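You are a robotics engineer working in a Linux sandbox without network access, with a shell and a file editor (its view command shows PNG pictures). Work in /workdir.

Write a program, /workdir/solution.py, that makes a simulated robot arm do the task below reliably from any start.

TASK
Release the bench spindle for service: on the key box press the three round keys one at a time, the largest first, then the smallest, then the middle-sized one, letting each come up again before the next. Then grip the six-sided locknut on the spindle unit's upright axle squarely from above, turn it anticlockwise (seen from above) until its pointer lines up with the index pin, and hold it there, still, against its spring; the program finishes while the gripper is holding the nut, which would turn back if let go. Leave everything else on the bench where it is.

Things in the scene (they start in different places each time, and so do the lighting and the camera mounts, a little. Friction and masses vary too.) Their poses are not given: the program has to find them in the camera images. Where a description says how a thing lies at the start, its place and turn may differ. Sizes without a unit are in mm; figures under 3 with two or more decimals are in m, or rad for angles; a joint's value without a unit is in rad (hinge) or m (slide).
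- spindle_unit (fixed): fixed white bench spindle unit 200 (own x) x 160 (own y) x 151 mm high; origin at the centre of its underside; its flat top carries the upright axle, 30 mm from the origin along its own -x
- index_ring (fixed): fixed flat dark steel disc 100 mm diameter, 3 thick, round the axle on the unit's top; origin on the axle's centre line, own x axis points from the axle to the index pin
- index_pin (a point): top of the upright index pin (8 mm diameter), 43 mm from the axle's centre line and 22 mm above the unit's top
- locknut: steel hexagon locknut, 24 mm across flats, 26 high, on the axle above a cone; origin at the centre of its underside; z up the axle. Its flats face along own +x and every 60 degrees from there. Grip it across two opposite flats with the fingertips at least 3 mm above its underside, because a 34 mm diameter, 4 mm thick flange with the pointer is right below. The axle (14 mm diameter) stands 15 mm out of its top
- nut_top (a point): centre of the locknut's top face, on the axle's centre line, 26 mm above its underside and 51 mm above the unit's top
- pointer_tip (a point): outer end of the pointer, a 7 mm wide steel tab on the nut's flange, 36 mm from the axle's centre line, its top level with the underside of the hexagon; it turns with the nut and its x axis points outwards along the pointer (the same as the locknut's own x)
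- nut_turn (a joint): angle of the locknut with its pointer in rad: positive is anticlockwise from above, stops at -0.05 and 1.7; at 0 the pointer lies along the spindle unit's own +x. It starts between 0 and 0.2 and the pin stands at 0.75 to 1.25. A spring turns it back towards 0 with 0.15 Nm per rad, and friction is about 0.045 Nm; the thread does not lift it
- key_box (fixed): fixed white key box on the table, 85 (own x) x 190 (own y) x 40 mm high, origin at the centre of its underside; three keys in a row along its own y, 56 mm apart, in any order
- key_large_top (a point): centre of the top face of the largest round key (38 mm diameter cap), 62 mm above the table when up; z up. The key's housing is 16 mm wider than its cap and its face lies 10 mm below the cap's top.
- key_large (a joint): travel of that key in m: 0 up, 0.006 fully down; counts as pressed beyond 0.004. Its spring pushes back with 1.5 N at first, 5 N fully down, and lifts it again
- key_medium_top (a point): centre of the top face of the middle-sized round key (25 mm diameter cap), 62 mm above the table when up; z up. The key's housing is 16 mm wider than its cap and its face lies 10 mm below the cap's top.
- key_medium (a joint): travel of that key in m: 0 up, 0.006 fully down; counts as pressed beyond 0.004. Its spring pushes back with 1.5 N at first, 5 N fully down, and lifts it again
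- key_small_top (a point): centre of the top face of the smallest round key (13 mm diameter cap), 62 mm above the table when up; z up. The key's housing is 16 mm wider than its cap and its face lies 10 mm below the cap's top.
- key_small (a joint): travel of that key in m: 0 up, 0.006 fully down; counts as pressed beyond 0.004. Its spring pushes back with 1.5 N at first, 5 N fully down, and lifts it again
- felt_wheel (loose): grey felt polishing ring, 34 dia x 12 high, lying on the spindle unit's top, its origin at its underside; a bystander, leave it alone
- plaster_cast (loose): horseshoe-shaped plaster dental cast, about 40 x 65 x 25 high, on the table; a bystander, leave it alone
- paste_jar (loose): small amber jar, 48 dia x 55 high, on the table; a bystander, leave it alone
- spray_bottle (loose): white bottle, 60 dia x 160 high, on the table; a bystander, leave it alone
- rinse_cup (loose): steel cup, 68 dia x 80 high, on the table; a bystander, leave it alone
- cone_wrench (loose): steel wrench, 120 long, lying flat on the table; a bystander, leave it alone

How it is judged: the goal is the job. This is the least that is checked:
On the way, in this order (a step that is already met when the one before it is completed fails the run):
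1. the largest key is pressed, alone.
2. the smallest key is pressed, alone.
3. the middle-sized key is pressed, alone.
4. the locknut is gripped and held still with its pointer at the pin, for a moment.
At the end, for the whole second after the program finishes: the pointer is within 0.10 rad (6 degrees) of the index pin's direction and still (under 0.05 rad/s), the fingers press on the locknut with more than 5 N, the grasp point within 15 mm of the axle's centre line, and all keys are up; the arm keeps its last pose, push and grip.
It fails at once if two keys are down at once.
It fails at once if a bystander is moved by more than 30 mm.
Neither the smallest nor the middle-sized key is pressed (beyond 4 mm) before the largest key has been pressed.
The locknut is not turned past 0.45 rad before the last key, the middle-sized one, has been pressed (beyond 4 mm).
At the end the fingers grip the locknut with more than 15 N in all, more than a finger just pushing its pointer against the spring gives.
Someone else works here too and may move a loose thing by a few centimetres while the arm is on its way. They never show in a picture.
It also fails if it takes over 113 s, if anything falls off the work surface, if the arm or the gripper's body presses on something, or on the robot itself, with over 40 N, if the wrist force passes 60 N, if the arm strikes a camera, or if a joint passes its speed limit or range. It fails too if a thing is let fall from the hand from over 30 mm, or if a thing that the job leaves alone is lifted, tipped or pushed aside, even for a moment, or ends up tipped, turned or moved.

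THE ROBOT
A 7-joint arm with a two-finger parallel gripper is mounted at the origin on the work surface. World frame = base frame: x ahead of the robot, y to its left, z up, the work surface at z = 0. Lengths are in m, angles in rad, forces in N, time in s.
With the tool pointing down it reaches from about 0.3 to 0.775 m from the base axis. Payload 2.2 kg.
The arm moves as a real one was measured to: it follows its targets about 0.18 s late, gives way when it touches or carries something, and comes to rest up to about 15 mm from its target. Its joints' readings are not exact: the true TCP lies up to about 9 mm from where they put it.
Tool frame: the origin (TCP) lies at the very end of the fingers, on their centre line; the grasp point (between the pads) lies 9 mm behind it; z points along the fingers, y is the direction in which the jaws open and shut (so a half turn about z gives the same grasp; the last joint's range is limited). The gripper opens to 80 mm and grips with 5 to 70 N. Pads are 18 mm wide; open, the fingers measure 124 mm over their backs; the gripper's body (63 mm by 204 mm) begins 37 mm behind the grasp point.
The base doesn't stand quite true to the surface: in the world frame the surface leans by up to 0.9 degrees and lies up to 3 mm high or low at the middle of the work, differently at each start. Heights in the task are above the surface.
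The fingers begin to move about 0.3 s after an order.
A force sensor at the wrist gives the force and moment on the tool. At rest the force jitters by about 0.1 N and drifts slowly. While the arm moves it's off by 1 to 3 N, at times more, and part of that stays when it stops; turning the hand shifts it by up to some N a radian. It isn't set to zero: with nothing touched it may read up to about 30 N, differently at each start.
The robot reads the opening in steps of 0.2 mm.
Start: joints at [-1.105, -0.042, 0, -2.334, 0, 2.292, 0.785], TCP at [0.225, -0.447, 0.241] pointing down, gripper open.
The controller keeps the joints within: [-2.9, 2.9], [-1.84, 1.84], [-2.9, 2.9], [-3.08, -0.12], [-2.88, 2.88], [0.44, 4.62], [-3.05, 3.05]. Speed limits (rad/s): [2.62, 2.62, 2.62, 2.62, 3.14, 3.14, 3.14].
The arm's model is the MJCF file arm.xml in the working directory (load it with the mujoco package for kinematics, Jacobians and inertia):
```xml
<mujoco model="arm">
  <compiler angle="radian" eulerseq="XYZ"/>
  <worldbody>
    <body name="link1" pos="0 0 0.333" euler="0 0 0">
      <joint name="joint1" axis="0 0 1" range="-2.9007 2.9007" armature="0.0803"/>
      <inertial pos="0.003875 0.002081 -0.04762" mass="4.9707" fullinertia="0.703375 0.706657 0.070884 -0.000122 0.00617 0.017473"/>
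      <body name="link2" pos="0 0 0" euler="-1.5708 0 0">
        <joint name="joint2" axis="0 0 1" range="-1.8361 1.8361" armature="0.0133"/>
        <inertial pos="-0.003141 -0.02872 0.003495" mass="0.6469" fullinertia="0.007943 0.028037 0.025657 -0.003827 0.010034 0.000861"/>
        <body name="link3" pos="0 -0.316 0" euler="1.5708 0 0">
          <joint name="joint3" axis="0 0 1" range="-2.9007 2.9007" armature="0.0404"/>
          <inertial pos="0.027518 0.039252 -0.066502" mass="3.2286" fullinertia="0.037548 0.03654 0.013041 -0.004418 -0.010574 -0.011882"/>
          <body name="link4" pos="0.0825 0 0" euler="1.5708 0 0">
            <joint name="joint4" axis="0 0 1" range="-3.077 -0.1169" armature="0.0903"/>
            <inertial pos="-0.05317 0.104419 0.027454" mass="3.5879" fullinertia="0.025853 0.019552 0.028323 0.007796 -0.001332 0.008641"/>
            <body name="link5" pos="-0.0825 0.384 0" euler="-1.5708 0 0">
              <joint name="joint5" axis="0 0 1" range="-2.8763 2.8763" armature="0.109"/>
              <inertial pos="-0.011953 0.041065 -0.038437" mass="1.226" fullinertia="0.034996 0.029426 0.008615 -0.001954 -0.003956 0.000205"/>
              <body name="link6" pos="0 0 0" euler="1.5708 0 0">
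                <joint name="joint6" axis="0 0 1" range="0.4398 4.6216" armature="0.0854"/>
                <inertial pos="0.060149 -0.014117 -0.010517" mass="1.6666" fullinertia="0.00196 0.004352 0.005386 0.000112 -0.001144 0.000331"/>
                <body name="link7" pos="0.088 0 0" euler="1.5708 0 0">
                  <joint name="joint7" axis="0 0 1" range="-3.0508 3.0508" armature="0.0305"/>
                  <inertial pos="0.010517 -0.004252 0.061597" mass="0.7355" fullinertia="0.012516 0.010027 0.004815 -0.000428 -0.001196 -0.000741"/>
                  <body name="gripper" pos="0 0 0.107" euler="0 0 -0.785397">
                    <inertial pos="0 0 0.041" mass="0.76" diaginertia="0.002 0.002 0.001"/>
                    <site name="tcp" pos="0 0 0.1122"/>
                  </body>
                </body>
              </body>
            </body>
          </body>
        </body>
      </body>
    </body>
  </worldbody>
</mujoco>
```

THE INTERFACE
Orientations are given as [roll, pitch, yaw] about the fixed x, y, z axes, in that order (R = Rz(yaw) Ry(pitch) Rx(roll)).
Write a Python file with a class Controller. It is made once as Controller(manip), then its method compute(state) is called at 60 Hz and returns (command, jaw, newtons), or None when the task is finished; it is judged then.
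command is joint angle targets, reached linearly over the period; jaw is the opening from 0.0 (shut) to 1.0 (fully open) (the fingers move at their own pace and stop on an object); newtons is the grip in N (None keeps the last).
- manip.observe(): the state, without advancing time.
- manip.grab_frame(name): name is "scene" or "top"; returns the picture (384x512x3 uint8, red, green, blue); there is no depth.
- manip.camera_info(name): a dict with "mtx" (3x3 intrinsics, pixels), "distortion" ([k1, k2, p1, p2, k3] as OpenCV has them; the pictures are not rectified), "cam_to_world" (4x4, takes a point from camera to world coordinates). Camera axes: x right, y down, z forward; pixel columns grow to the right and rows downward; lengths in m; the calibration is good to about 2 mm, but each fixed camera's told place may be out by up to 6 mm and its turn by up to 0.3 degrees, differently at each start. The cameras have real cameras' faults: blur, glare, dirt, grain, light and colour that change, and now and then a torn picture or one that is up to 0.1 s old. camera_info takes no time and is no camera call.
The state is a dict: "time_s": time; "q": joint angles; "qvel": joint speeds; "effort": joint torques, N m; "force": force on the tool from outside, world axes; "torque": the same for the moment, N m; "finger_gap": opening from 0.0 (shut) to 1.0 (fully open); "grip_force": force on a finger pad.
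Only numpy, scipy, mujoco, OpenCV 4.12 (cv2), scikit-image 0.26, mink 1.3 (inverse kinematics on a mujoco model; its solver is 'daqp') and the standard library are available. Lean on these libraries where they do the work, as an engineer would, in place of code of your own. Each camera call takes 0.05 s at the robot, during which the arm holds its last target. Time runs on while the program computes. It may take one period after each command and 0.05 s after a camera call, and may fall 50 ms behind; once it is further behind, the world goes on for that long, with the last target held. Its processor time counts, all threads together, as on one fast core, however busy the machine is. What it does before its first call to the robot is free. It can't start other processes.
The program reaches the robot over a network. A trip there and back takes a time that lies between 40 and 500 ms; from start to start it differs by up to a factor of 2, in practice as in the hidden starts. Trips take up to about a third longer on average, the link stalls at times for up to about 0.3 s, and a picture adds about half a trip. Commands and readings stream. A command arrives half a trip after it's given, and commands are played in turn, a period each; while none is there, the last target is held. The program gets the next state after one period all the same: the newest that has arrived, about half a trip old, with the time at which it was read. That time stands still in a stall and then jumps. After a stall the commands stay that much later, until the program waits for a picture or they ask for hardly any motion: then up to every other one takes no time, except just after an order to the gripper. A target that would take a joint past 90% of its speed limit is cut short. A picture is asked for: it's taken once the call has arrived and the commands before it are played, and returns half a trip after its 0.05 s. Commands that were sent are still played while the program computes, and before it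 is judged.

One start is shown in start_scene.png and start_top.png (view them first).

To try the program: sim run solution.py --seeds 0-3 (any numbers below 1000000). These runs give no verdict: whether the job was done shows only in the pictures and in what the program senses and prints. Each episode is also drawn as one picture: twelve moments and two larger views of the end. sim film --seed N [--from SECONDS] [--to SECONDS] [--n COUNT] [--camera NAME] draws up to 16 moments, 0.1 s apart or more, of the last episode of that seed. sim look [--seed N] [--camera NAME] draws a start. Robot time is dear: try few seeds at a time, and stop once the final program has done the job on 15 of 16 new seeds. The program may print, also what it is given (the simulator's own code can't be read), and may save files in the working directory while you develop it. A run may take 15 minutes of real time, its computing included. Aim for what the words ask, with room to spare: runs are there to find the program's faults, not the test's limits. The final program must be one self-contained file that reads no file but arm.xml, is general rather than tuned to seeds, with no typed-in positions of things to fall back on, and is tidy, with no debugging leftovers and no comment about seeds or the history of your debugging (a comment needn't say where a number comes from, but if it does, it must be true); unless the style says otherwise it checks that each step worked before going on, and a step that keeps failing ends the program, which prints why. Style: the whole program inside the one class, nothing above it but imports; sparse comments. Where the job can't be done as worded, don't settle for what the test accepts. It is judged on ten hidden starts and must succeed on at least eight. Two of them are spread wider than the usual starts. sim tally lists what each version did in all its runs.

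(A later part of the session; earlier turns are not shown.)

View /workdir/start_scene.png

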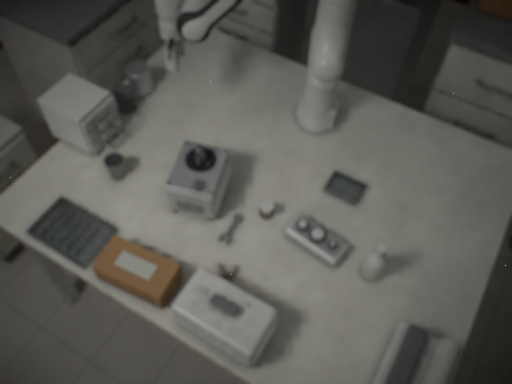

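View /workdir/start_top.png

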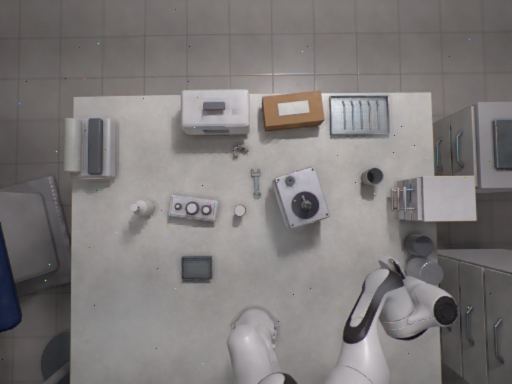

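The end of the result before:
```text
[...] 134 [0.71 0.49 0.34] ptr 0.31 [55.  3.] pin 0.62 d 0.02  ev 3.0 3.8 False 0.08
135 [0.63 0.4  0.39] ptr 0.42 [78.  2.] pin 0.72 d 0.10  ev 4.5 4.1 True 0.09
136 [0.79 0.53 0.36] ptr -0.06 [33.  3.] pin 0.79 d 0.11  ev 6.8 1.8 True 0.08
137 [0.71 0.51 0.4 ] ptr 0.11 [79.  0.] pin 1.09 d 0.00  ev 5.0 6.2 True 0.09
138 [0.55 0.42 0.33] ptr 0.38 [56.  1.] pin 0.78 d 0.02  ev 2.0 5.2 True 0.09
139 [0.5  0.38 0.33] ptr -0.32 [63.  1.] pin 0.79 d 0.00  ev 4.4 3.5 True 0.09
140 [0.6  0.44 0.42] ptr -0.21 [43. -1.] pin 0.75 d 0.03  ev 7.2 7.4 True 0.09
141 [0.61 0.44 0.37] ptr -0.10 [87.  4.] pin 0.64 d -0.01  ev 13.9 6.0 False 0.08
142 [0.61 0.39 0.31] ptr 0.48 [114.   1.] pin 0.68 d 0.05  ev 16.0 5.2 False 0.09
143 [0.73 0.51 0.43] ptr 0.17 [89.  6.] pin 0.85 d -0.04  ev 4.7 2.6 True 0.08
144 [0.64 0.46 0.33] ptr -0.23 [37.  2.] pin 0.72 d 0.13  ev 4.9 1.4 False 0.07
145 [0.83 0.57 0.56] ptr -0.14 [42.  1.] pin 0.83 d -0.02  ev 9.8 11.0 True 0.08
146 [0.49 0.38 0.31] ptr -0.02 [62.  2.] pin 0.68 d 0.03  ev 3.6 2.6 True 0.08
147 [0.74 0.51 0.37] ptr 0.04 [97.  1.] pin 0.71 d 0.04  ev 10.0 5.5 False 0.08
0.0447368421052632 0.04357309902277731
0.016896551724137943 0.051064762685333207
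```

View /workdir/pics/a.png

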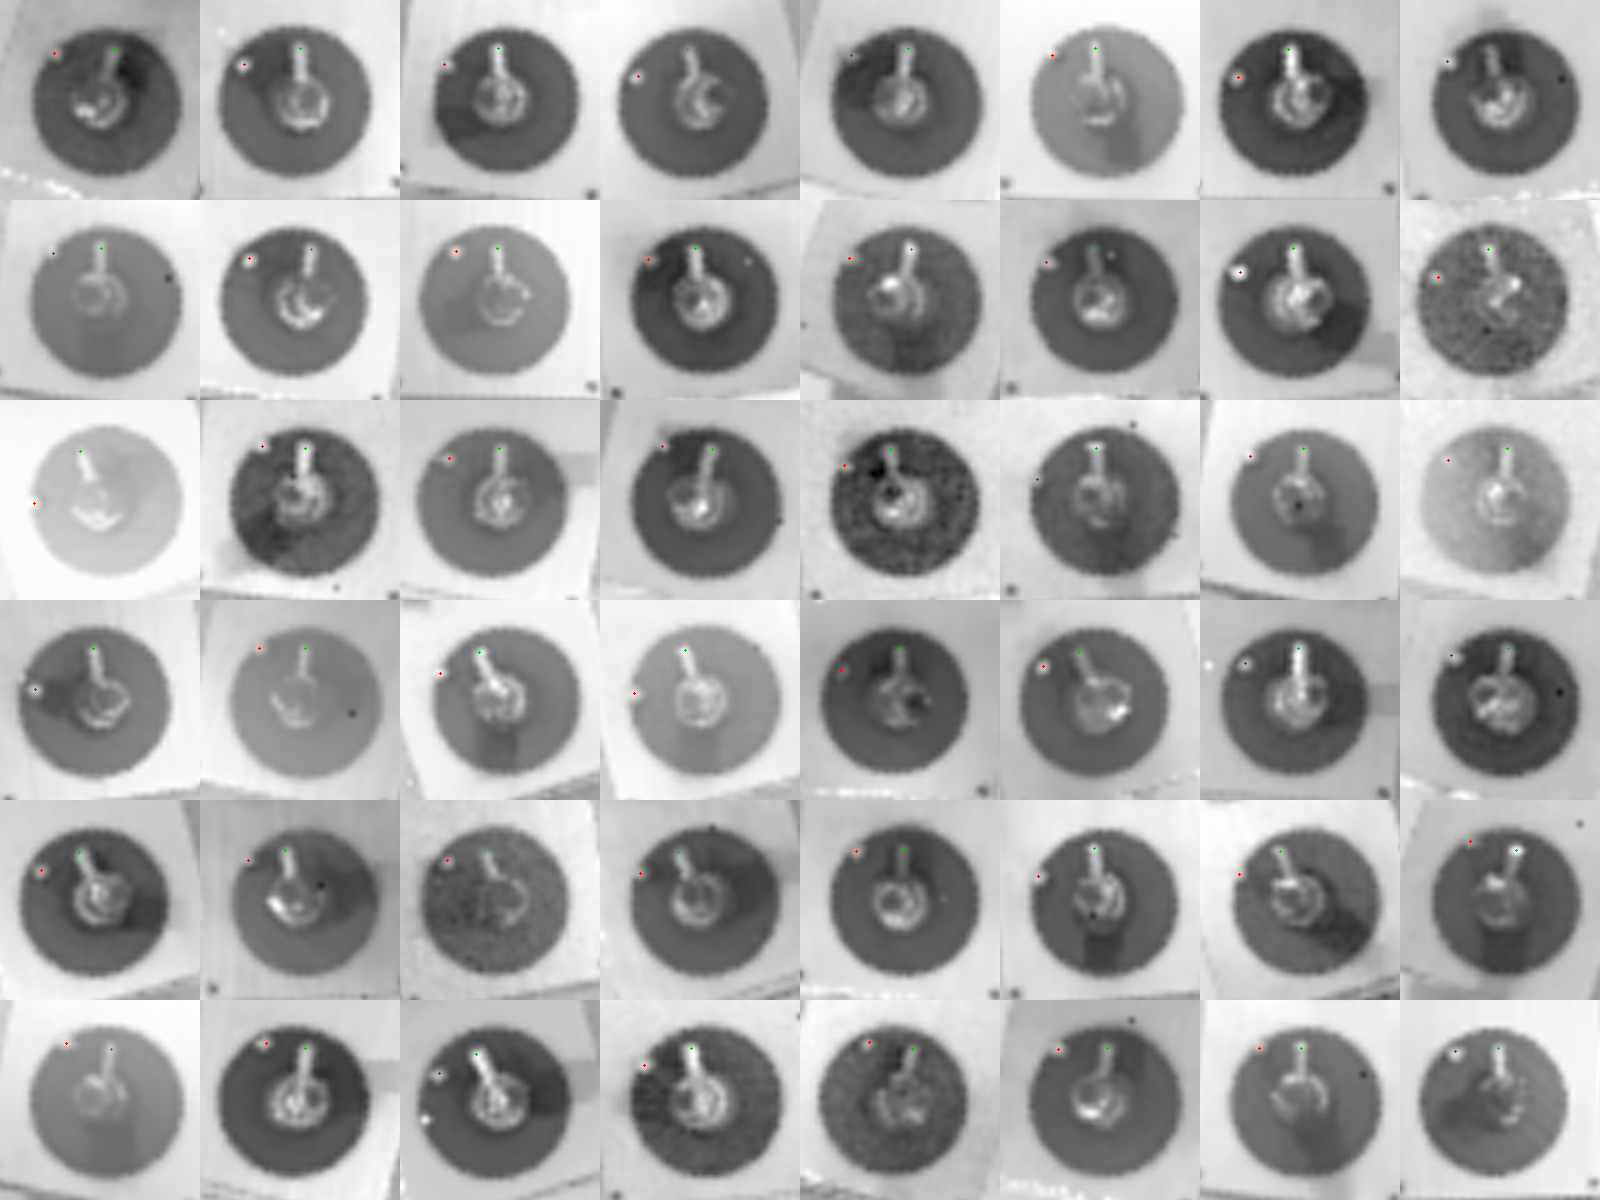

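```bash
cd /workdir; cat dev/vis.py - > dev/exp1.py <<'E'

    def __init__(self, manip):
        self.manip = manip
        self.model = mujoco.MjModel.from_xml_path("arm.xml")
        self.data = mujoco.MjData(self.model)
        self.state = manip.observe()
        self.q = np.array(self.state["q"]); self.bias=np.zeros(7)
        self.goal = self.pose(self.q)
        self.jaw, self.grip = 1.0, 20
        self.log=[]; self.tag=''
        self.job = self.run()
    def fk(self,q):
        self.data.qpos[:] = q
        mujoco.mj_kinematics(self.model, self.data); mujoco.mj_comPos(self.model, self.data)
        jac=np.zeros((6,7)); mujoco.mj_jacSite(self.model,self.data,jac[:3],jac[3:],0)
        return self.data.site_xpos[0].copy(), self.data.site_xmat[0].reshape(3,3).copy(), jac
    def pose(self,q):
        p,R,_=self.fk(q); return np.array([*p,np.arctan2(R[1,0],R[0,0])])
    def ik(self,goal):
        W=Rotation.from_euler('xyz',[np.pi,0,goal[3]]).as_matrix(); q=self.q.copy(); free=[0,1,3,4,5,6]
        for _ in range(2):
            p,R,J=self.fk(q); q[free]+=np.linalg.solve(J[:,free],np.r_[goal[:3]-p,Rotation.from_matrix(W@R.T).as_rotvec()])
        return q
    def compute(self,s):
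        self.state=s
        try: next(self.job)
        except StopIteration:
            import pickle,time; pickle.dump(self.log,open('data/e_%d.pkl'%(time.time()*1000),'wb')); return None
        self.q=self.ik(self.goal)
        self.log.append(dict(s,cmd=self.q+self.bias,qd=self.q.copy(),goal=self.goal.copy(),pose=self.pose(s['q']),jaw=self.jaw,tag=self.tag))
        return self.q+self.bias,self.jaw,self.grip
    def move(self,g,T):
        a=self.goal.copy(); n=int(T*60)
        for i in range(1,n+1):
            u=i/n; self.goal=a+(np.array(g)-a)*u**3*(10-15*u+6*u*u); yield
    def wait(self,T):
        for i in range(int(T*60)): yield
    def ramp(self,d,T):
        for i in range(int(T*60)): self.goal=self.goal+np.array(d)/T/60; yield
    def run(self):
        cam=dict(self.manip.camera_info('top'),grey=self.merge([self.manip.grab_frame('top') for _ in range(3)]))
        k=self.find_keys(cam); d=k['large']-k['small']; yaw=np.arctan2(d[1],d[0])%np.pi; print(k,yaw)
        self.jaw=0
        yield from self.move([*self.goal[:2],.32,self.goal[3]],1)
        yield from self.move([*k['large'],.32,yaw],3)
        yield from self.move([*k['large'],.10,yaw],2)
        yield from self.wait(2)
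        for i in range(2):
            self.bias+=self.q-self.state['q']; yield from self.wait(1.5)
        for d in ([.015,0,0,0],[-.015,0,0,0],[0,.015,0,0],[0,-.015,0,0]):
            yield from self.ramp(d,1.5); yield from self.wait(.7)
        f0=self.state['force'][2]
        while self.state['force'][2]-f0<12 and self.goal[2]>.025:
            self.goal[2]-=.008/60; yield
        yield from self.wait(1.5)
        yield from self.ramp([0,0,.04,0],3)
        yield from self.wait(1)
E
sim run dev/exp1.py --seeds 0; python3 -c "import matplotlib; print(1)"
```

```text
seed 0: ran (36.06 s, 0.13 s of it while the program computed)
  peaks (forces smoothed over 0.04 s; joint_speed as a share of its limit): {'wrist_N': 18.6, 'joint_speed': 0.33}
  printed:
    {'medium': array([ 0.48200179, -0.21395873]), 'small': array([ 0.48399802, -0.15799432]), 'large': array([ 0.48599424, -0.10202991])} 1.5351418739334337
seed 0 drawn, picture: /workdir/pics/film_3_0.png
1 run
Traceback (most recent call last):
  File "<string>", line 1, in <module>
    import matplotlib; print(1)
    ^^^^^^^^^^^^^^^^^
ModuleNotFoundError: No module named 'matplotlib'
```

```bash
cd /workdir; cat > dev/pl.py <<'E'
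import pickle,glob,numpy as np,sys
np.set_printoptions(linewidth=250,suppress=True,precision=1,floatmode='fixed',sign=' ')
L=pickle.load(open(sorted(glob.glob('data/e_*.pkl'))[int(sys.argv[1])],'rb'))
a,b,st=float(sys.argv[2]),float(sys.argv[3]),int(sys.argv[4])
f=lambda v,w='%6.1f':''.join(w%x for x in v)
for l in L[::st]:
    if a<=l['time_s']<=b: print('%.2f'%l['time_s'],'g',f(l['goal']*1e3,'%7.1f'),'|e',f((l['pose']-l['goal'])*1e3),'|F',f(l['force']-L[0]['force']),'|T',f(1e3*(l['torque']-L[0]['torque']),'%5.0f'),'|dq',f((l['cmd']-l['q'])*1e3),'|%.1f %.1f'%(l['finger_gap']*80,l['grip_force']),l['tag'])
E
python3 dev/pl.py -1 0 40 15
```

View /workdir/pics/film_3_0.png

```text
0.00 g   224.7 -447.0  242.0-1105.0 |e    0.0   0.0  -0.0   0.0 |F    0.0   0.0   0.0 |T     0    0    0 |dq    0.0   0.8   0.0   1.3  -0.0  -2.2   0.0 |79.9 0.0 
2.01 g   224.7 -447.0  251.5-1105.0 |e    0.0  -0.0  -9.5   0.0 |F    0.1  -0.0   0.1 |T    -4   -3    2 |dq   -0.0 -13.7   0.0  11.6  -0.0 -26.9   0.0 |79.9 0.0 
2.27 g   224.7 -447.0  283.4-1105.0 |e   -0.0  -0.0 -41.4  -0.0 |F    0.0  -0.1   0.1 |T    -2   -5    1 |dq    0.0 -57.0   0.0  51.2   0.0-109.8   0.0 |79.9 0.0 
2.52 g   224.7 -447.0  313.2-1105.0 |e    0.1  -0.2 -70.2  -0.0 |F   -0.2  -0.1  -0.9 |T    -6    4    4 |dq   -0.0 -88.6   0.0  94.3   0.0-185.9  -0.0 |75.3 0.0 
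2.77 g   224.7 -447.0  320.0-1105.0 |e    0.7  -1.3 -54.4  -0.0 |F    0.9   1.2  -1.5 |T    -1    1    9 |dq   -0.0 -65.0   0.0  76.4   0.0-145.6  -0.0 |51.2 0.0 
3.02 g   226.3 -444.9  320.0-1088.8 |e   -1.0  -3.2 -17.5 -16.1 |F   -0.6  -1.4   1.3 |T     2   16    3 |dq    4.8 -19.5   0.0  27.7   0.0 -56.8 -11.4 |26.3 0.0 
3.27 g   234.9 -433.7  320.0-1002.6 |e  -10.0 -13.7  -2.7-102.4 |F    0.1   0.1   0.4 |T    20   25    9 |dq   30.6 -18.6   0.0 -10.3   0.0 -19.7 -71.9 |2.4 0.0 
3.52 g   253.3 -409.3  320.0 -816.0 |e  -28.0 -37.4  -2.8-287.7 |F   -0.4   0.1  -0.4 |T    -7   50    4 |dq   87.1 -54.0   0.0 -48.4   0.0 -15.0-200.6 |0.5 0.0 
3.77 g   281.7 -371.8  320.0 -529.0 |e  -47.7 -69.4  -3.0-525.5 |F   -0.6  -0.5   0.1 |T   -27   59  -20 |dq  161.4 -98.9  -0.6 -94.9   0.0  -9.7-364.8 |0.5 0.0 
4.02 g   317.9 -324.0  320.0 -163.8 |e  -64.0-101.1  -1.4-737.7 |F   -1.7   0.3   0.5 |T   -90   70  -24 |dq  240.2-125.4  -2.9-125.4   0.0  -1.5-500.4 |0.5 0.0 
4.27 g   358.1 -270.9  320.0  242.6 |e  -75.4-120.3  -0.8-888.3 |F   -1.7  -1.6   0.6 |T  -136   75  -54 |dq  303.7-103.6  -6.5-102.8   0.0  -0.3-591.0 |0.5 0.0 
4.52 g   398.0 -218.2  320.0  645.9 |e  -79.3-125.7  -0.2-950.3 |F   -2.9  -0.8  -0.9 |T  -180   61  -69 |dq  331.6 -46.4 -10.2 -46.0   0.0   0.1-628.6 |0.5 0.0 
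4.77 g   433.3 -171.6  320.0 1002.6 |e  -74.9-117.5   0.2-913.1 |F   -5.5  -3.9   0.4 |T  -235   18 -118 |dq  313.8  17.3 -12.7  16.9   0.0   0.3-611.6 |0.5 0.0 
5.02 g   460.5 -135.8  320.0 1277.1 |e  -64.1 -96.7   0.2-783.3 |F   -3.3  -4.4  -0.4 |T  -289  -81 -134 |dq  257.1  62.8 -13.9  63.5   0.0  -1.0-539.6 |0.5 0.0 
5.27 g   477.5 -113.2  320.0 1449.7 |e  -53.9 -65.5   0.3-584.6 |F   -3.6  -6.0  -0.3 |T  -262 -115 -153 |dq  180.0  94.5 -14.1  97.0   0.0  -3.0-418.2 |0.5 0.0 
5.52 g   484.9 -103.5  320.0 1524.1 |e  -37.7 -35.0   1.6-359.1 |F   -5.1  -6.3   1.3 |T  -277 -182 -156 |dq  103.7  87.1 -14.1  88.3   0.0  -5.2-269.0 |0.5 0.0 
5.77 g   486.0 -102.0  320.0 1535.1 |e  -19.2 -11.4   0.7-165.7 |F   -2.8  -6.6  -0.0 |T  -275 -247 -160 |dq   45.2  51.0 -14.1  53.4   0.0  -5.4-134.4 |0.5 0.0 
6.02 g   486.0 -102.0  315.8 1535.1 |e   -8.3   0.5   4.0 -60.5 |F   -3.3  -6.0   0.0 |T  -262 -262 -148 |dq   16.4  29.8 -14.1  22.0   0.0   5.5 -58.0 |0.5 0.0 
6.26 g   486.0 -102.0  295.3 1535.1 |e   -5.2   2.7  24.5 -30.3 |F   -3.4  -6.7  -0.2 |T  -285 -251 -164 |dq   10.7  44.0 -14.1 -17.5   0.0  58.7 -33.5 |0.5 0.0 
6.52 g   486.0 -102.0  256.4 1535.1 |e   -5.0   2.6  62.4 -25.6 |F   -3.8  -6.9  -0.1 |T  -292 -232 -154 |dq   10.7  91.9 -14.1 -68.8   0.0 159.7 -28.8 |0.5 0.0 
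6.76 g   486.0 -102.0  206.6 1535.1 |e   -1.0   1.8 102.3 -25.1 |F   -3.3  -6.8   1.0 |T  -299 -258 -155 |dq   10.7 151.3 -14.1-115.3  -0.0 266.7 -28.4 |0.5 0.0 
7.01 g   486.0 -102.0  157.6 1535.1 |e    2.2   1.2 117.9 -25.1 |F   -3.3  -6.8   1.0 |T  -300 -255 -159 |dq   10.7 200.5 -14.1-107.8  -0.0 310.8 -28.4 |0.5 0.0 
7.27 g   486.0 -102.0  120.9 1535.1 |e    2.3   1.2 104.1 -24.9 |F   -4.0  -5.9  -0.2 |T  -282 -258 -156 |dq   10.7 208.3 -14.1 -61.2  -0.1 273.7 -28.3 |0.5 0.0 
7.52 g   486.0 -102.0  102.9 1535.1 |e    1.6   1.5  71.1 -24.9 |F   -3.1  -6.5  -0.2 |T  -284 -260 -159 |dq   10.7 158.6 -14.1 -22.9  -0.1 186.5 -28.3 |0.5 0.0 
7.77 g   486.0 -102.0  100.0 1535.1 |e    1.3   1.8  32.5 -25.0 |F   -3.7  -6.2  -0.3 |T  -293 -261 -163 |dq   10.7  75.0 -14.1  -8.5  -0.1  89.6 -28.2 |0.5 0.0 
8.02 g   486.0 -102.0  100.0 1535.1 |e    1.4   2.0   8.3 -25.1 |F   -3.5  -7.0  -0.5 |T  -280 -266 -162 |dq   10.7  16.8 -14.1  -7.9  -0.1  31.6 -28.1 |0.5 0.0 
8.27 g   486.0 -102.0  100.0 1535.1 |e    1.5   2.0   2.3 -25.1 |F   -3.3  -6.4  -0.1 |T  -282 -268 -156 |dq   10.7   2.1 -14.1  -7.9  -0.1  16.3 -28.1 |0.5 0.0 
8.52 g   486.0 -102.0  100.0 1535.1 |e    1.6   2.0   2.4 -25.1 |F   -3.4  -6.6  -0.1 |T  -285 -259 -163 |dq   10.7   2.1 -14.1  -7.9  -0.1  15.5 -28.0 |0.5 0.0 
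8.77 g   486.0 -102.0  100.0 1535.1 |e    1.6   2.0   2.4 -25.1 |F   -3.3  -6.6  -0.0 |T  -289 -262 -154 |dq   10.7   2.1 -14.1  -7.9  -0.1  15.5 -28.1 |0.5 0.0 
9.02 g   486.0 -102.0  100.0 1535.1 |e    1.6   2.0   2.4 -25.1 |F   -3.2  -6.5   0.1 |T  -291 -261 -166 |dq   10.7   2.1 -14.1  -7.9  -0.1  15.5 -28.1 |0.5 0.0 
9.27 g   486.0 -102.0  100.0 1535.1 |e    1.6   2.0   2.4 -25.1 |F   -3.1  -6.5   0.1 |T  -288 -261 -170 |dq   10.7   2.1 -14.1  -7.9  -0.1  15.5 -28.1 |0.5 0.0 
9.52 g   486.0 -102.0  100.0 1535.1 |e    1.6   2.0   2.4 -25.1 |F   -3.3  -6.7   0.0 |T  -292 -262 -163 |dq   10.7   2.1 -14.1  -7.9  -0.1  15.5 -28.1 |0.5 0.0 
9.77 g   486.0 -102.0  100.0 1535.1 |e    1.6   2.0   2.4 -25.1 |F   -3.5  -6.5   0.2 |T  -290 -259 -160 |dq   21.4   4.2 -28.2 -15.9  -0.1  30.9 -56.1 |0.5 0.0 
10.02 g   486.0 -102.0  100.0 1535.1 |e    1.6   2.0   2.4 -25.1 |F   -3.5  -6.6   0.2 |T  -286 -259 -161 |dq   21.4   4.2 -28.2 -15.9  -0.1  30.9 -56.1 |0.5 0.0 
10.26 g   486.0 -102.0  100.0 1535.1 |e    1.8   1.5   2.4 -18.3 |F   -3.8  -6.2  -0.1 |T  -261 -273 -158 |dq   19.2   4.1 -25.4 -15.5  -0.1  28.8 -48.8 |0.5 0.0 
10.52 g   486.0 -102.0  100.0 1535.1 |e    1.7  -0.7   1.8  -2.9 |F   -3.2  -6.5  -0.1 |T  -279 -264 -165 |dq   13.2   2.8 -15.9 -13.8  -0.1  21.8 -30.1 |0.5 0.0 
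10.77 g   486.0 -102.0  100.0 1535.1 |e    1.8  -0.5   1.7  -0.6 |F   -3.3  -6.4   0.1 |T  -278 -266 -163 |dq   12.1   2.7 -15.2 -13.8  -0.1  21.5 -28.2 |0.5 0.0 
11.02 g   486.0 -102.0  100.0 1535.1 |e    1.8  -0.5   1.7  -0.3 |F   -3.1  -6.5  -0.1 |T  -265 -252 -161 |dq   11.9   2.7 -15.1 -13.8  -0.1  21.4 -28.0 |0.5 0.0 
11.27 g   486.0 -102.0  100.0 1535.1 |e    1.8  -0.5   1.7  -0.2 |F   -3.2  -6.4  -0.0 |T  -268 -260 -158 |dq   13.1   3.2 -15.9 -19.6  -0.2  27.4 -27.8 |0.5 0.0 
11.51 g   486.0 -102.0  100.0 1535.1 |e    1.8  -0.5   1.7  -0.2 |F   -3.1  -6.5  -0.1 |T  -275 -260 -163 |dq   13.1   3.2 -15.9 -19.6  -0.2  27.4 -27.8 |0.5 0.0 
11.77 g   486.0 -102.0  100.0 1535.1 |e    1.5  -0.4   1.5  -0.2 |F   -3.1  -6.8   0.1 |T  -280 -271 -165 |dq   12.8   3.2 -15.7 -18.6  -0.2  26.4 -27.8 |0.5 0.0 
12.01 g   486.0 -102.0  100.0 1535.1 |e    0.0   0.0  -0.1   0.1 |F   -3.0  -6.8  -0.4 |T  -275 -255 -158 |dq   12.0   2.4 -15.1 -14.0  -0.2  21.7 -27.8 |0.5 0.0 
12.27 g   486.0 -102.0  100.0 1535.1 |e   -0.0   0.0  -0.1   0.1 |F   -3.1  -6.9  -0.1 |T  -267 -271 -164 |dq   11.9   2.4 -15.0 -13.7  -0.2  21.2 -27.8 |0.5 0.0 
12.52 g   486.0 -102.0  100.0 1535.1 |e   -0.0  -0.0  -0.1   0.1 |F   -2.9  -6.6  -0.3 |T  -274 -262 -160 |dq   11.9   2.4 -15.0 -13.7  -0.2  21.2 -27.8 |0.5 0.0 
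12.77 g   486.2 -102.0  100.0 1535.1 |e   -0.2   0.0  -0.1   0.1 |F   -3.0  -6.7  -0.1 |T  -280 -266 -157 |dq   12.0   2.7 -15.0 -13.2  -0.2  21.0 -27.7 |0.5 0.0 
13.02 g   488.7 -102.0  100.0 1535.1 |e   -2.7   0.0  -0.1   0.1 |F   -2.8  -6.5  -0.1 |T  -283 -259 -157 |dq   13.0   7.9 -15.0  -4.8  -0.2  17.8 -26.7 |0.5 0.0 
13.27 g   491.2 -102.0  100.0 1535.1 |e   -5.2   0.0  -0.1   0.1 |F   -3.0  -6.5  -0.2 |T  -267 -271 -161 |dq   14.0  13.1 -15.0   3.6  -0.2  14.6 -25.6 |0.5 0.0 
13.52 g   493.7 -102.0  100.0 1535.1 |e   -7.5   0.3  -0.1   0.8 |F   -3.2  -6.3   0.0 |T  -274 -261 -162 |dq   14.3  18.3 -15.0  12.0  -0.2  10.9 -24.6 |0.5 0.0 
13.77 g   496.2 -102.0  100.0 1535.1 |e   -9.8   0.8  -0.1   1.8 |F   -3.2  -6.6   0.1 |T  -283 -260 -161 |dq   14.3  23.3 -15.0  20.5  -0.2   6.9 -23.6 |0.5 0.0 
14.02 g   498.7 -102.0  100.0 1535.1 |e  -12.1   1.2  -0.3   2.7 |F   -3.2  -6.6   0.1 |T  -271 -257 -154 |dq   14.3  28.0 -15.0  29.0  -0.2   2.8 -22.6 |0.5 0.0 
14.27 g   501.0 -102.0  100.0 1535.1 |e  -14.2   1.7  -0.4   3.7 |F   -3.5  -6.9  -0.0 |T  -271 -242 -156 |dq   14.3  32.4 -15.0  36.8  -0.2  -1.1 -21.7 |0.5 0.0 
14.52 g   501.0 -102.0  100.0 1535.1 |e  -12.3   1.7  -0.2   4.6 |F   -3.3  -6.4   0.0 |T  -275 -244 -162 |dq   13.4  29.3 -15.0  31.8  -0.2  -1.1 -21.7 |0.5 0.0 
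14.77 g   501.0 -102.0  100.0 1535.1 |e   -9.7   1.6  -0.4   5.4 |F   -3.1  -6.5   0.0 |T  -272 -255 -166 |dq   12.5  23.9 -14.9  24.4  -0.2  -1.1 -21.7 |0.5 0.0 
15.02 g   500.3 -102.0  100.0 1535.1 |e   -8.1   1.5  -0.7   5.6 |F   -3.5  -6.7  -0.3 |T  -278 -251 -166 |dq   11.9  19.7 -14.9  19.1  -0.2  -0.2 -22.0 |0.5 0.0 
15.27 g   497.8 -102.0  100.0 1535.1 |e   -5.6   1.5  -0.8   5.6 |F   -3.1  -6.7  -0.1 |T  -278 -249 -153 |dq   11.0  14.4 -14.8  10.4  -0.2   3.1 -23.0 |0.5 0.0 
15.52 g   495.3 -102.0  100.0 1535.1 |e   -3.1   1.5  -0.8   5.5 |F   -3.4  -6.8  -0.1 |T  -279 -239 -162 |dq   10.0   9.2 -14.7   2.0  -0.2   6.4 -24.0 |0.5 0.0 
15.77 g   492.8 -102.0  100.0 1535.1 |e   -0.6   1.2  -0.8   5.0 |F   -3.1  -6.8   0.0 |T  -274 -249 -164 |dq    9.0   4.0 -14.2  -6.5  -0.2   9.6 -25.0 |0.5 0.0 
16.02 g   490.3 -102.0  100.0 1535.1 |e    1.8   0.8  -0.8   4.4 |F   -3.3  -6.5  -0.1 |T  -273 -248 -162 |dq    7.9  -1.2 -13.5 -14.9  -0.2  12.9 -26.0 |0.5 0.0 
16.27 g   487.8 -102.0  100.0 1535.1 |e    4.2   0.5  -0.8   3.8 |F   -3.2  -6.8  -0.0 |T  -268 -254 -163 |dq    6.9  -6.4 -12.9 -23.3  -0.2  16.1 -27.0 |0.5 0.0 
16.52 g   486.0 -102.0  100.0 1535.1 |e    5.8   0.2  -0.9   3.2 |F   -3.3  -6.3   0.2 |T  -274 -253 -150 |dq    6.2 -10.2 -12.3 -29.1  -0.2  18.4 -27.8 |0.5 0.0 
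16.77 g   486.0 -102.0  100.0 1535.1 |e    4.0   0.2  -2.1   2.6 |F   -3.4  -6.6  -0.1 |T  -274 -251 -159 |dq    6.2 -10.2 -11.7 -25.7  -0.2  18.4 -27.8 |0.5 0.0 
17.02 g   486.0 -102.0  100.0 1535.1 |e    2.0   0.3  -3.3   2.0 |F   -3.0  -6.6  -0.1 |T  -281 -267 -165 |dq    6.2 -10.2 -11.1 -22.0  -0.2  18.4 -27.8 |0.5 0.0 
17.27 g   486.0 -100.9  100.0 1535.1 |e    1.8  -0.8  -3.5   2.0 |F   -3.0  -6.5  -0.1 |T  -281 -271 -170 |dq    8.5 -10.7 -11.1 -22.3  -0.2  18.7 -25.5 |0.5 0.0 
17.52 g   486.0  -98.4  100.0 1535.1 |e    1.8  -3.3  -3.5   2.0 |F   -3.1  -6.6   0.1 |T  -272 -266 -158 |dq   13.4 -11.7 -11.1 -24.0  -0.2  19.4 -20.5 |0.5 0.0 
17.77 g   486.0  -95.9  100.0 1535.1 |e    1.7  -5.8  -3.5   2.0 |F   -3.2  -6.7  -0.1 |T  -270 -275 -161 |dq   18.4 -12.8 -11.1 -25.6  -0.2  20.0 -15.6 |0.5 0.0 
18.02 g   486.0  -93.4  100.0 1535.1 |e    1.6  -7.1  -3.8   4.4 |F   -3.4  -6.6  -0.3 |T  -276 -275 -161 |dq   20.9 -13.8 -11.1 -26.3  -0.2  20.0 -10.6 |0.5 0.0 
18.27 g   486.0  -90.9  100.0 1535.1 |e    1.8  -7.2  -4.1   9.2 |F   -3.2  -6.7  -0.3 |T  -278 -278 -153 |dq   21.1 -14.8 -11.0 -26.8  -0.2  19.7  -5.7 |0.5 0.0 
18.52 g   486.0  -88.4  100.0 1535.1 |e    1.8  -7.4  -4.3  13.7 |F   -3.2  -6.9  -0.1 |T  -281 -268 -161 |dq   21.6 -15.7 -11.1 -27.3  -0.2  19.4  -0.7 |0.5 0.0 
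18.77 g   486.0  -87.0  100.0 1535.1 |e    1.9  -6.5  -4.6  18.1 |F   -3.4  -6.9  -0.0 |T  -282 -267 -158 |dq   19.8 -16.2 -11.1 -27.1  -0.2  18.9   2.0 |0.5 0.0 
19.02 g   486.0  -87.0  100.0 1535.1 |e    2.0  -4.3  -4.9  22.6 |F   -3.0  -7.1  -0.3 |T  -285 -279 -157 |dq   15.3 -16.2 -11.0 -26.1  -0.2  18.0   2.0 |0.5 0.0 
19.27 g   486.0  -87.0  100.0 1535.1 |e    2.1  -2.5  -5.1  26.2 |F   -3.2  -6.7  -0.2 |T  -270 -268 -162 |dq   11.7 -16.2 -11.1 -25.3  -0.2  17.4   2.0 |0.5 0.0 
19.52 g   486.0  -88.7  100.0 1535.1 |e    2.1  -0.7  -5.1  26.4 |F   -3.1  -6.7   0.0 |T  -274 -283 -161 |dq    8.2 -15.6 -11.1 -24.2  -0.2  16.9  -1.3 |0.5 0.0 
19.77 g   486.0  -91.2  100.0 1535.1 |e    2.1   1.8  -5.1  26.4 |F   -2.9  -6.7  -0.1 |T  -279 -276 -161 |dq    3.2 -14.6 -11.0 -22.7  -0.2  16.3  -6.3 |0.5 0.0 
20.02 g   486.0  -93.7  100.0 1535.1 |e    2.1   4.1  -5.1  26.0 |F   -3.0  -6.6  -0.3 |T  -265 -279 -159 |dq   -1.7 -13.7 -10.7 -21.1  -0.2  15.6 -11.3 |0.5 0.0 
20.27 g   486.0  -96.2  100.0 1535.1 |e    1.8   5.1  -5.1  23.3 |F   -3.0  -6.7  -0.1 |T  -270 -276 -158 |dq   -6.7 -12.6  -7.9 -19.4  -0.2  14.9 -16.2 |0.5 0.0 
20.52 g   486.0  -98.7  100.0 1535.1 |e    1.5   6.0  -5.1  20.4 |F   -3.2  -6.7  -0.1 |T  -272 -282 -169 |dq  -11.6 -11.6  -4.9 -17.8  -0.2  14.1 -21.2 |0.5 0.0 
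20.77 g   486.0 -101.2  100.0 1535.1 |e    1.3   7.0  -5.1  17.5 |F   -3.2  -6.5  -0.1 |T  -258 -275 -152 |dq  -16.6 -10.5  -1.9 -16.0  -0.2  13.4 -26.1 |0.5 0.0 
21.02 g   486.0 -102.0  100.0 1535.1 |e    1.0   6.1  -5.0  14.3 |F   -3.3  -6.3   0.0 |T  -259 -275 -164 |dq  -16.7 -10.2  -0.1 -15.5  -0.2  13.0 -27.8 |0.5 0.0 
21.27 g   486.0 -102.0  100.0 1535.1 |e    0.5   3.9  -5.0   9.8 |F   -2.9  -6.3   0.1 |T  -262 -271 -160 |dq  -12.4 -10.2   0.1 -15.5  -0.2  12.9 -27.8 |0.5 0.0 
21.52 g   486.0 -102.0  100.0 1535.1 |e    0.3   2.5  -5.0   6.9 |F   -3.2  -6.5   0.2 |T  -261 -262 -168 |dq   -9.5 -10.2   0.1 -15.5  -0.2  12.9 -27.8 |0.5 0.0 
21.77 g   486.0 -102.0   98.3 1535.1 |e    0.3   2.5  -3.3   6.9 |F   -3.0  -6.1   0.0 |T  -256 -273 -166 |dq   -9.5  -5.8   0.1 -15.2  -0.2  17.0 -27.8 |0.5 0.0 
22.02 g   486.0 -102.0   96.3 1535.1 |e    0.3   2.5  -1.3   6.9 |F   -3.0  -6.4  -0.1 |T  -260 -269 -162 |dq   -9.5  -0.7   0.1 -15.0  -0.2  21.8 -27.8 |0.5 0.0 
22.27 g   486.0 -102.0   94.3 1535.1 |e    0.4   2.4   0.8   6.9 |F   -3.1  -6.2   0.1 |T  -259 -266 -174 |dq   -9.5   4.4   0.1 -14.7  -0.2  25.9 -27.8 |0.5 0.0 
22.52 g   486.0 -102.0   92.3 1535.1 |e    0.6   2.4   2.9   6.9 |F   -3.2  -6.1  -0.0 |T  -253 -273 -168 |dq   -9.5   9.5   0.1 -14.3  -0.2  29.6 -27.8 |0.5 0.0 
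22.77 g   486.0 -102.0   90.3 1535.1 |e    0.6   2.4   4.6   6.9 |F   -3.2  -6.5   0.1 |T  -254 -259 -163 |dq   -9.5  14.3   0.1 -13.2  -0.2  32.3 -27.8 |0.5 0.0 
23.02 g   486.0 -102.0   88.3 1535.1 |e    0.3   2.4   4.9   6.9 |F   -3.3  -6.3   0.2 |T  -259 -263 -161 |dq   -9.5  15.5   0.1 -12.1  -0.2  32.4 -27.7 |0.5 0.0 
23.27 g   486.0 -102.0   86.3 1535.1 |e    0.2   2.4   4.7   6.9 |F   -3.2  -6.6  -0.0 |T  -256 -254 -165 |dq   -9.5  15.4   0.1 -11.6  -0.2  31.9 -27.8 |0.5 0.0 
23.52 g   486.0 -102.0   84.3 1535.1 |e    0.1   2.4   4.7   6.9 |F   -3.3  -6.1  -0.1 |T  -267 -261 -160 |dq   -9.5  15.6   0.1 -11.2  -0.2  31.7 -27.7 |0.5 0.0 
23.77 g   486.0 -102.0   82.3 1535.1 |e   -0.0   2.5   4.7   7.0 |F   -3.2  -6.4   0.2 |T  -263 -257 -155 |dq   -9.5  16.0   0.1 -10.6  -0.2  31.5 -27.7 |0.5 0.0 
24.02 g   486.0 -102.0   80.3 1535.1 |e   -0.2   2.5   4.7   7.0 |F   -3.4  -6.3  -0.3 |T  -269 -268 -161 |dq   -9.5  16.3   0.1 -10.1  -0.2  31.3 -27.8 |0.5 0.0 
24.27 g   486.0 -102.0   78.3 1535.1 |e   -0.3   2.5   4.7   7.0 |F   -2.9  -6.6   0.2 |T  -263 -268 -151 |dq   -9.5  16.6   0.1  -9.5  -0.2  31.0 -27.7 |0.5 0.0 
24.52 g   486.0 -102.0   76.3 1535.1 |e   -0.5   2.5   4.7   7.0 |F   -3.3  -6.8   0.3 |T  -267 -257 -162 |dq   -9.5  17.0   0.1  -8.9  -0.2  30.7 -27.7 |0.5 0.0 
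24.77 g   486.0 -102.0   74.3 1535.1 |e   -0.6   2.5   4.8   7.0 |F   -3.4  -6.7  -0.1 |T  -253 -260 -158 |dq   -9.5  17.4   0.1  -8.3  -0.2  30.4 -27.7 |0.5 0.0 
25.02 g   486.0 -102.0   72.3 1535.1 |e   -0.8   2.5   4.8   7.1 |F   -3.3  -6.6   0.1 |T  -261 -265 -162 |dq   -9.5  17.8   0.1  -7.6  -0.2  30.1 -27.7 |0.5 0.0 
25.27 g   486.0 -102.0   70.3 1535.1 |e   -1.0   2.6   4.8   7.1 |F   -3.1  -6.9  -0.1 |T  -262 -265 -163 |dq   -9.5  18.2   0.1  -6.9  -0.2  29.8 -27.7 |0.5 0.0 
25.52 g   486.0 -102.0   68.3 1535.1 |e   -1.2   2.6   4.8   7.1 |F   -3.0  -6.6  -0.2 |T  -260 -256 -157 |dq   -9.5  18.6   0.1  -6.1  -0.2  29.5 -27.7 |0.5 0.0 
25.77 g   486.0 -102.0   66.3 1535.1 |e   -1.4   2.6   4.8   7.1 |F   -3.1  -6.6   0.5 |T  -253 -254 -157 |dq   -9.5  19.0   0.1  -5.4  -0.2  29.1 -27.7 |0.5 0.0 
26.02 g   486.0 -102.0   64.3 1535.1 |e   -1.6   2.6   4.8   7.1 |F   -3.2  -6.7   0.2 |T  -251 -267 -159 |dq   -9.5  19.5   0.1  -4.6  -0.2  28.8 -27.7 |0.5 0.0 
26.27 g   486.0 -102.0   62.3 1535.1 |e   -1.6   2.6   5.9   7.2 |F   -3.8  -6.4   1.6 |T  -164 -121 -154 |dq   -9.5  22.5   0.1  -3.7  -0.2  30.7 -27.7 |0.5 0.7 
26.52 g   486.0 -102.0   60.3 1535.1 |e   -1.6   2.6   7.1   7.2 |F   -4.0  -5.6   2.0 |T   -80 -128 -148 |dq   -9.5  25.9   0.1  -2.8  -0.2  32.8 -27.7 |0.5 0.9 
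26.77 g   486.0 -102.0   58.3 1535.1 |e   -1.6   2.6   7.9   7.2 |F   -3.9  -5.3   2.4 |T    77 -109 -143 |dq   -9.5  28.2   0.1  -1.9  -0.3  33.5 -27.7 |0.5 1.3 
26.92 g   486.0 -102.0   56.3 1535.1 |e   -1.6   2.6   9.3   7.2 |F   -4.0  -4.7   2.9 |T   176 -102 -142 |dq   -9.5  32.0   0.1  -1.0  -0.2  35.9 -27.7 |0.5 1.5 
27.27 g   486.0 -102.0   54.3 1535.1 |e   -1.6   2.6   9.8   7.2 |F   -4.0  -3.8   3.8 |T   341  -96 -141 |dq   -9.5  33.6   0.1   0.0  -0.3  35.7 -27.7 |0.5 1.9 
27.52 g   486.0 -102.0   52.3 1535.1 |e   -1.6   2.6  11.6   7.2 |F   -4.0  -3.7   4.0 |T   338  -54 -138 |dq   -9.5  38.4   0.0   1.0  -0.3  39.3 -27.7 |0.5 1.9 
27.77 g   486.0 -102.0   50.3 1535.1 |e   -1.6   2.6  12.5   7.3 |F   -4.2  -3.6   4.6 |T   358  -37 -132 |dq   -9.5  40.9  -0.0   2.1  -0.3  40.1 -27.7 |0.5 2.3 
28.02 g   486.0 -102.0   48.3 1535.1 |e   -1.5   2.7  13.9   7.4 |F   -6.0  -3.4   6.7 |T   438  282 -134 |dq   -9.5  45.0  -0.1   3.1  -0.3  42.6 -27.7 |0.5 3.4 
28.27 g   486.0 -102.0   46.3 1535.1 |e   -1.6   2.7  15.9   7.4 |F   -6.1  -3.4   7.4 |T   434  312 -124 |dq   -9.5  50.4  -0.1   4.2  -0.3  46.9 -27.7 |0.5 3.8 
28.52 g   486.0 -102.0   44.3 1535.1 |e   -1.6   2.7  17.8   7.4 |F   -6.7  -3.5   9.3 |T   482  425 -129 |dq   -9.5  55.8  -0.1   5.8  -0.3  50.2 -27.7 |0.5 4.6 
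28.77 g   486.0 -102.0   42.3 1535.1 |e   -1.5   2.7  19.8   7.4 |F   -7.4  -3.3  11.0 |T   533  559 -125 |dq   -9.5  61.3  -0.1   7.7  -0.3  52.6 -27.7 |0.5 5.5 
29.01 g   486.0 -102.0   41.5 1535.1 |e   -1.6   2.7  20.5   7.5 |F   -7.8  -2.8  12.8 |T   563  713 -125 |dq   -9.5  63.5  -0.2   8.9  -0.3  52.6 -27.7 |0.5 6.4 
29.27 g   486.0 -102.0   41.5 1535.1 |e   -1.6   2.7  20.4   7.5 |F   -8.7  -2.8  14.9 |T   600  890 -127 |dq   -9.5  63.5  -0.2   9.5  -0.3  51.1 -27.7 |0.5 7.4 
29.52 g   486.0 -102.0   41.5 1535.1 |e   -1.6   2.7  20.4   7.5 |F   -9.6  -2.4  16.8 |T   641 1062 -129 |dq   -9.5  63.5  -0.2  10.1  -0.3  49.8 -27.7 |0.5 8.3 
29.77 g   486.0 -102.0   41.5 1535.1 |e   -1.6   2.7  20.4   7.5 |F   -9.6  -2.6  16.9 |T   653 1102 -121 |dq   -9.5  63.5  -0.2  10.2  -0.3  49.6 -27.7 |0.5 8.5 
30.01 g   486.0 -102.0   41.5 1535.1 |e   -1.6   2.7  20.4   7.5 |F   -9.6  -2.6  17.1 |T   656 1094 -125 |dq   -9.5  63.5  -0.2  10.2  -0.3  49.6 -27.7 |0.5 8.5 
30.15 g   486.0 -102.0   41.5 1535.1 |e   -1.6   2.7  20.4   7.5 |F   -9.8  -2.8  17.1 |T   644 1103 -127 |dq   -9.5  63.5  -0.2  10.2  -0.3  49.6 -27.7 |0.5 8.5 
30.52 g   486.0 -102.0   43.5 1535.1 |e   -1.6   2.7  18.4   7.5 |F   -9.5  -2.7  17.0 |T   641 1089 -130 |dq   -9.5  58.0  -0.2   9.0  -0.3  45.2 -27.7 |0.5 8.5 
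30.77 g   486.0 -102.0   46.8 1535.1 |e   -1.6   2.7  15.1   7.5 |F   -9.7  -2.8  17.0 |T   644 1098 -123 |dq   -9.5  48.9  -0.2   7.1  -0.3  38.0 -27.7 |0.5 8.5 
31.02 g   486.0 -102.0   50.1 1535.1 |e   -1.6   2.7  11.7   7.5 |F   -9.6  -2.6  17.0 |T   655 1099 -124 |dq   -9.5  39.7  -0.2   5.3  -0.3  30.7 -27.7 |0.5 8.5 
31.27 g   486.0 -102.0   53.5 1535.1 |e   -1.6   2.7   8.4   7.5 |F   -9.5  -2.7  16.6 |T   642 1088 -118 |dq   -9.5  30.7  -0.2   3.5  -0.3  23.3 -27.7 |0.5 8.3 
31.52 g   486.0 -102.0   56.8 1535.1 |e   -1.5   2.7   5.1   7.5 |F   -9.4  -2.9  14.7 |T   610 1049 -120 |dq   -9.5  21.8  -0.2   1.9  -0.2  15.9 -27.7 |0.5 7.3 
31.76 g   486.0 -102.0   60.1 1535.1 |e   -1.5   2.7   1.9   7.5 |F   -9.4  -2.8  12.9 |T   581 1022 -119 |dq   -9.5  12.9  -0.2   0.4  -0.2   8.5 -27.7 |0.5 6.4 
32.02 g   486.0 -102.0   63.5 1535.1 |e   -1.4   2.7  -1.4   7.5 |F   -9.2  -3.1  11.1 |T   557  999 -122 |dq   -9.5   4.1  -0.2  -1.1  -0.2   1.0 -27.7 |0.5 5.4 
32.27 g   486.0 -102.0   66.8 1535.1 |e   -1.4   2.7  -4.7   7.5 |F   -8.8  -3.3   8.9 |T   490  872 -124 |dq   -9.5  -4.6  -0.2  -2.4  -0.2  -6.5 -27.7 |0.5 4.3 
32.52 g   486.0 -102.0   70.1 1535.1 |e   -1.4   2.7  -7.9   7.5 |F   -7.2  -3.6   6.1 |T   394  595 -127 |dq   -9.5 -13.3  -0.2  -3.7  -0.2 -13.8 -27.7 |0.5 3.1 
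32.77 g   486.0 -102.0   73.5 1535.1 |e   -1.4   2.7 -11.0   7.5 |F   -6.2  -4.1   4.6 |T   297  447 -132 |dq   -9.5 -21.4  -0.2  -4.8  -0.2 -20.6 -27.7 |0.5 2.3 
33.02 g   486.0 -102.0   76.8 1535.1 |e   -1.3   2.7 -12.4   7.5 |F   -6.4  -5.8   3.4 |T   -55  383 -136 |dq   -9.5 -25.2  -0.2  -5.9  -0.2 -22.6 -27.7 |0.5 1.8 
33.27 g   486.0 -102.0   80.1 1535.1 |e   -0.6   2.5 -13.5   7.4 |F   -4.6  -6.3   2.2 |T  -185  137 -153 |dq   -9.5 -29.0  -0.2  -6.9  -0.2 -28.0 -27.7 |0.5 1.1 
33.52 g   486.0 -102.0   81.5 1535.1 |e    0.0   2.4 -12.8   7.3 |F   -3.3  -6.5  -0.2 |T  -246 -223 -155 |dq   -9.5 -28.0  -0.1  -7.3  -0.2 -28.3 -27.7 |0.5 0.0 
33.77 g   486.0 -102.0   81.5 1535.1 |e    0.5   2.3 -11.4   7.3 |F   -2.8  -6.6  -0.5 |T  -246 -240 -157 |dq   -9.5 -24.7  -0.1  -7.3  -0.2 -26.5 -27.7 |0.5 0.0 
34.02 g   486.0 -102.0   81.5 1535.1 |e    0.8   2.3  -8.9   7.3 |F   -3.4  -6.6   0.1 |T  -250 -244 -162 |dq   -9.5 -18.7  -0.1  -7.3  -0.2 -21.0 -27.7 |0.5 0.0 
34.27 g   486.0 -102.0   81.5 1535.1 |e    0.9   2.3  -8.6   7.3 |F   -3.0  -6.6  -0.1 |T  -254 -240 -158 |dq   -9.5 -18.0  -0.1  -7.3  -0.2 -20.2 -27.8 |0.5 0.0
```

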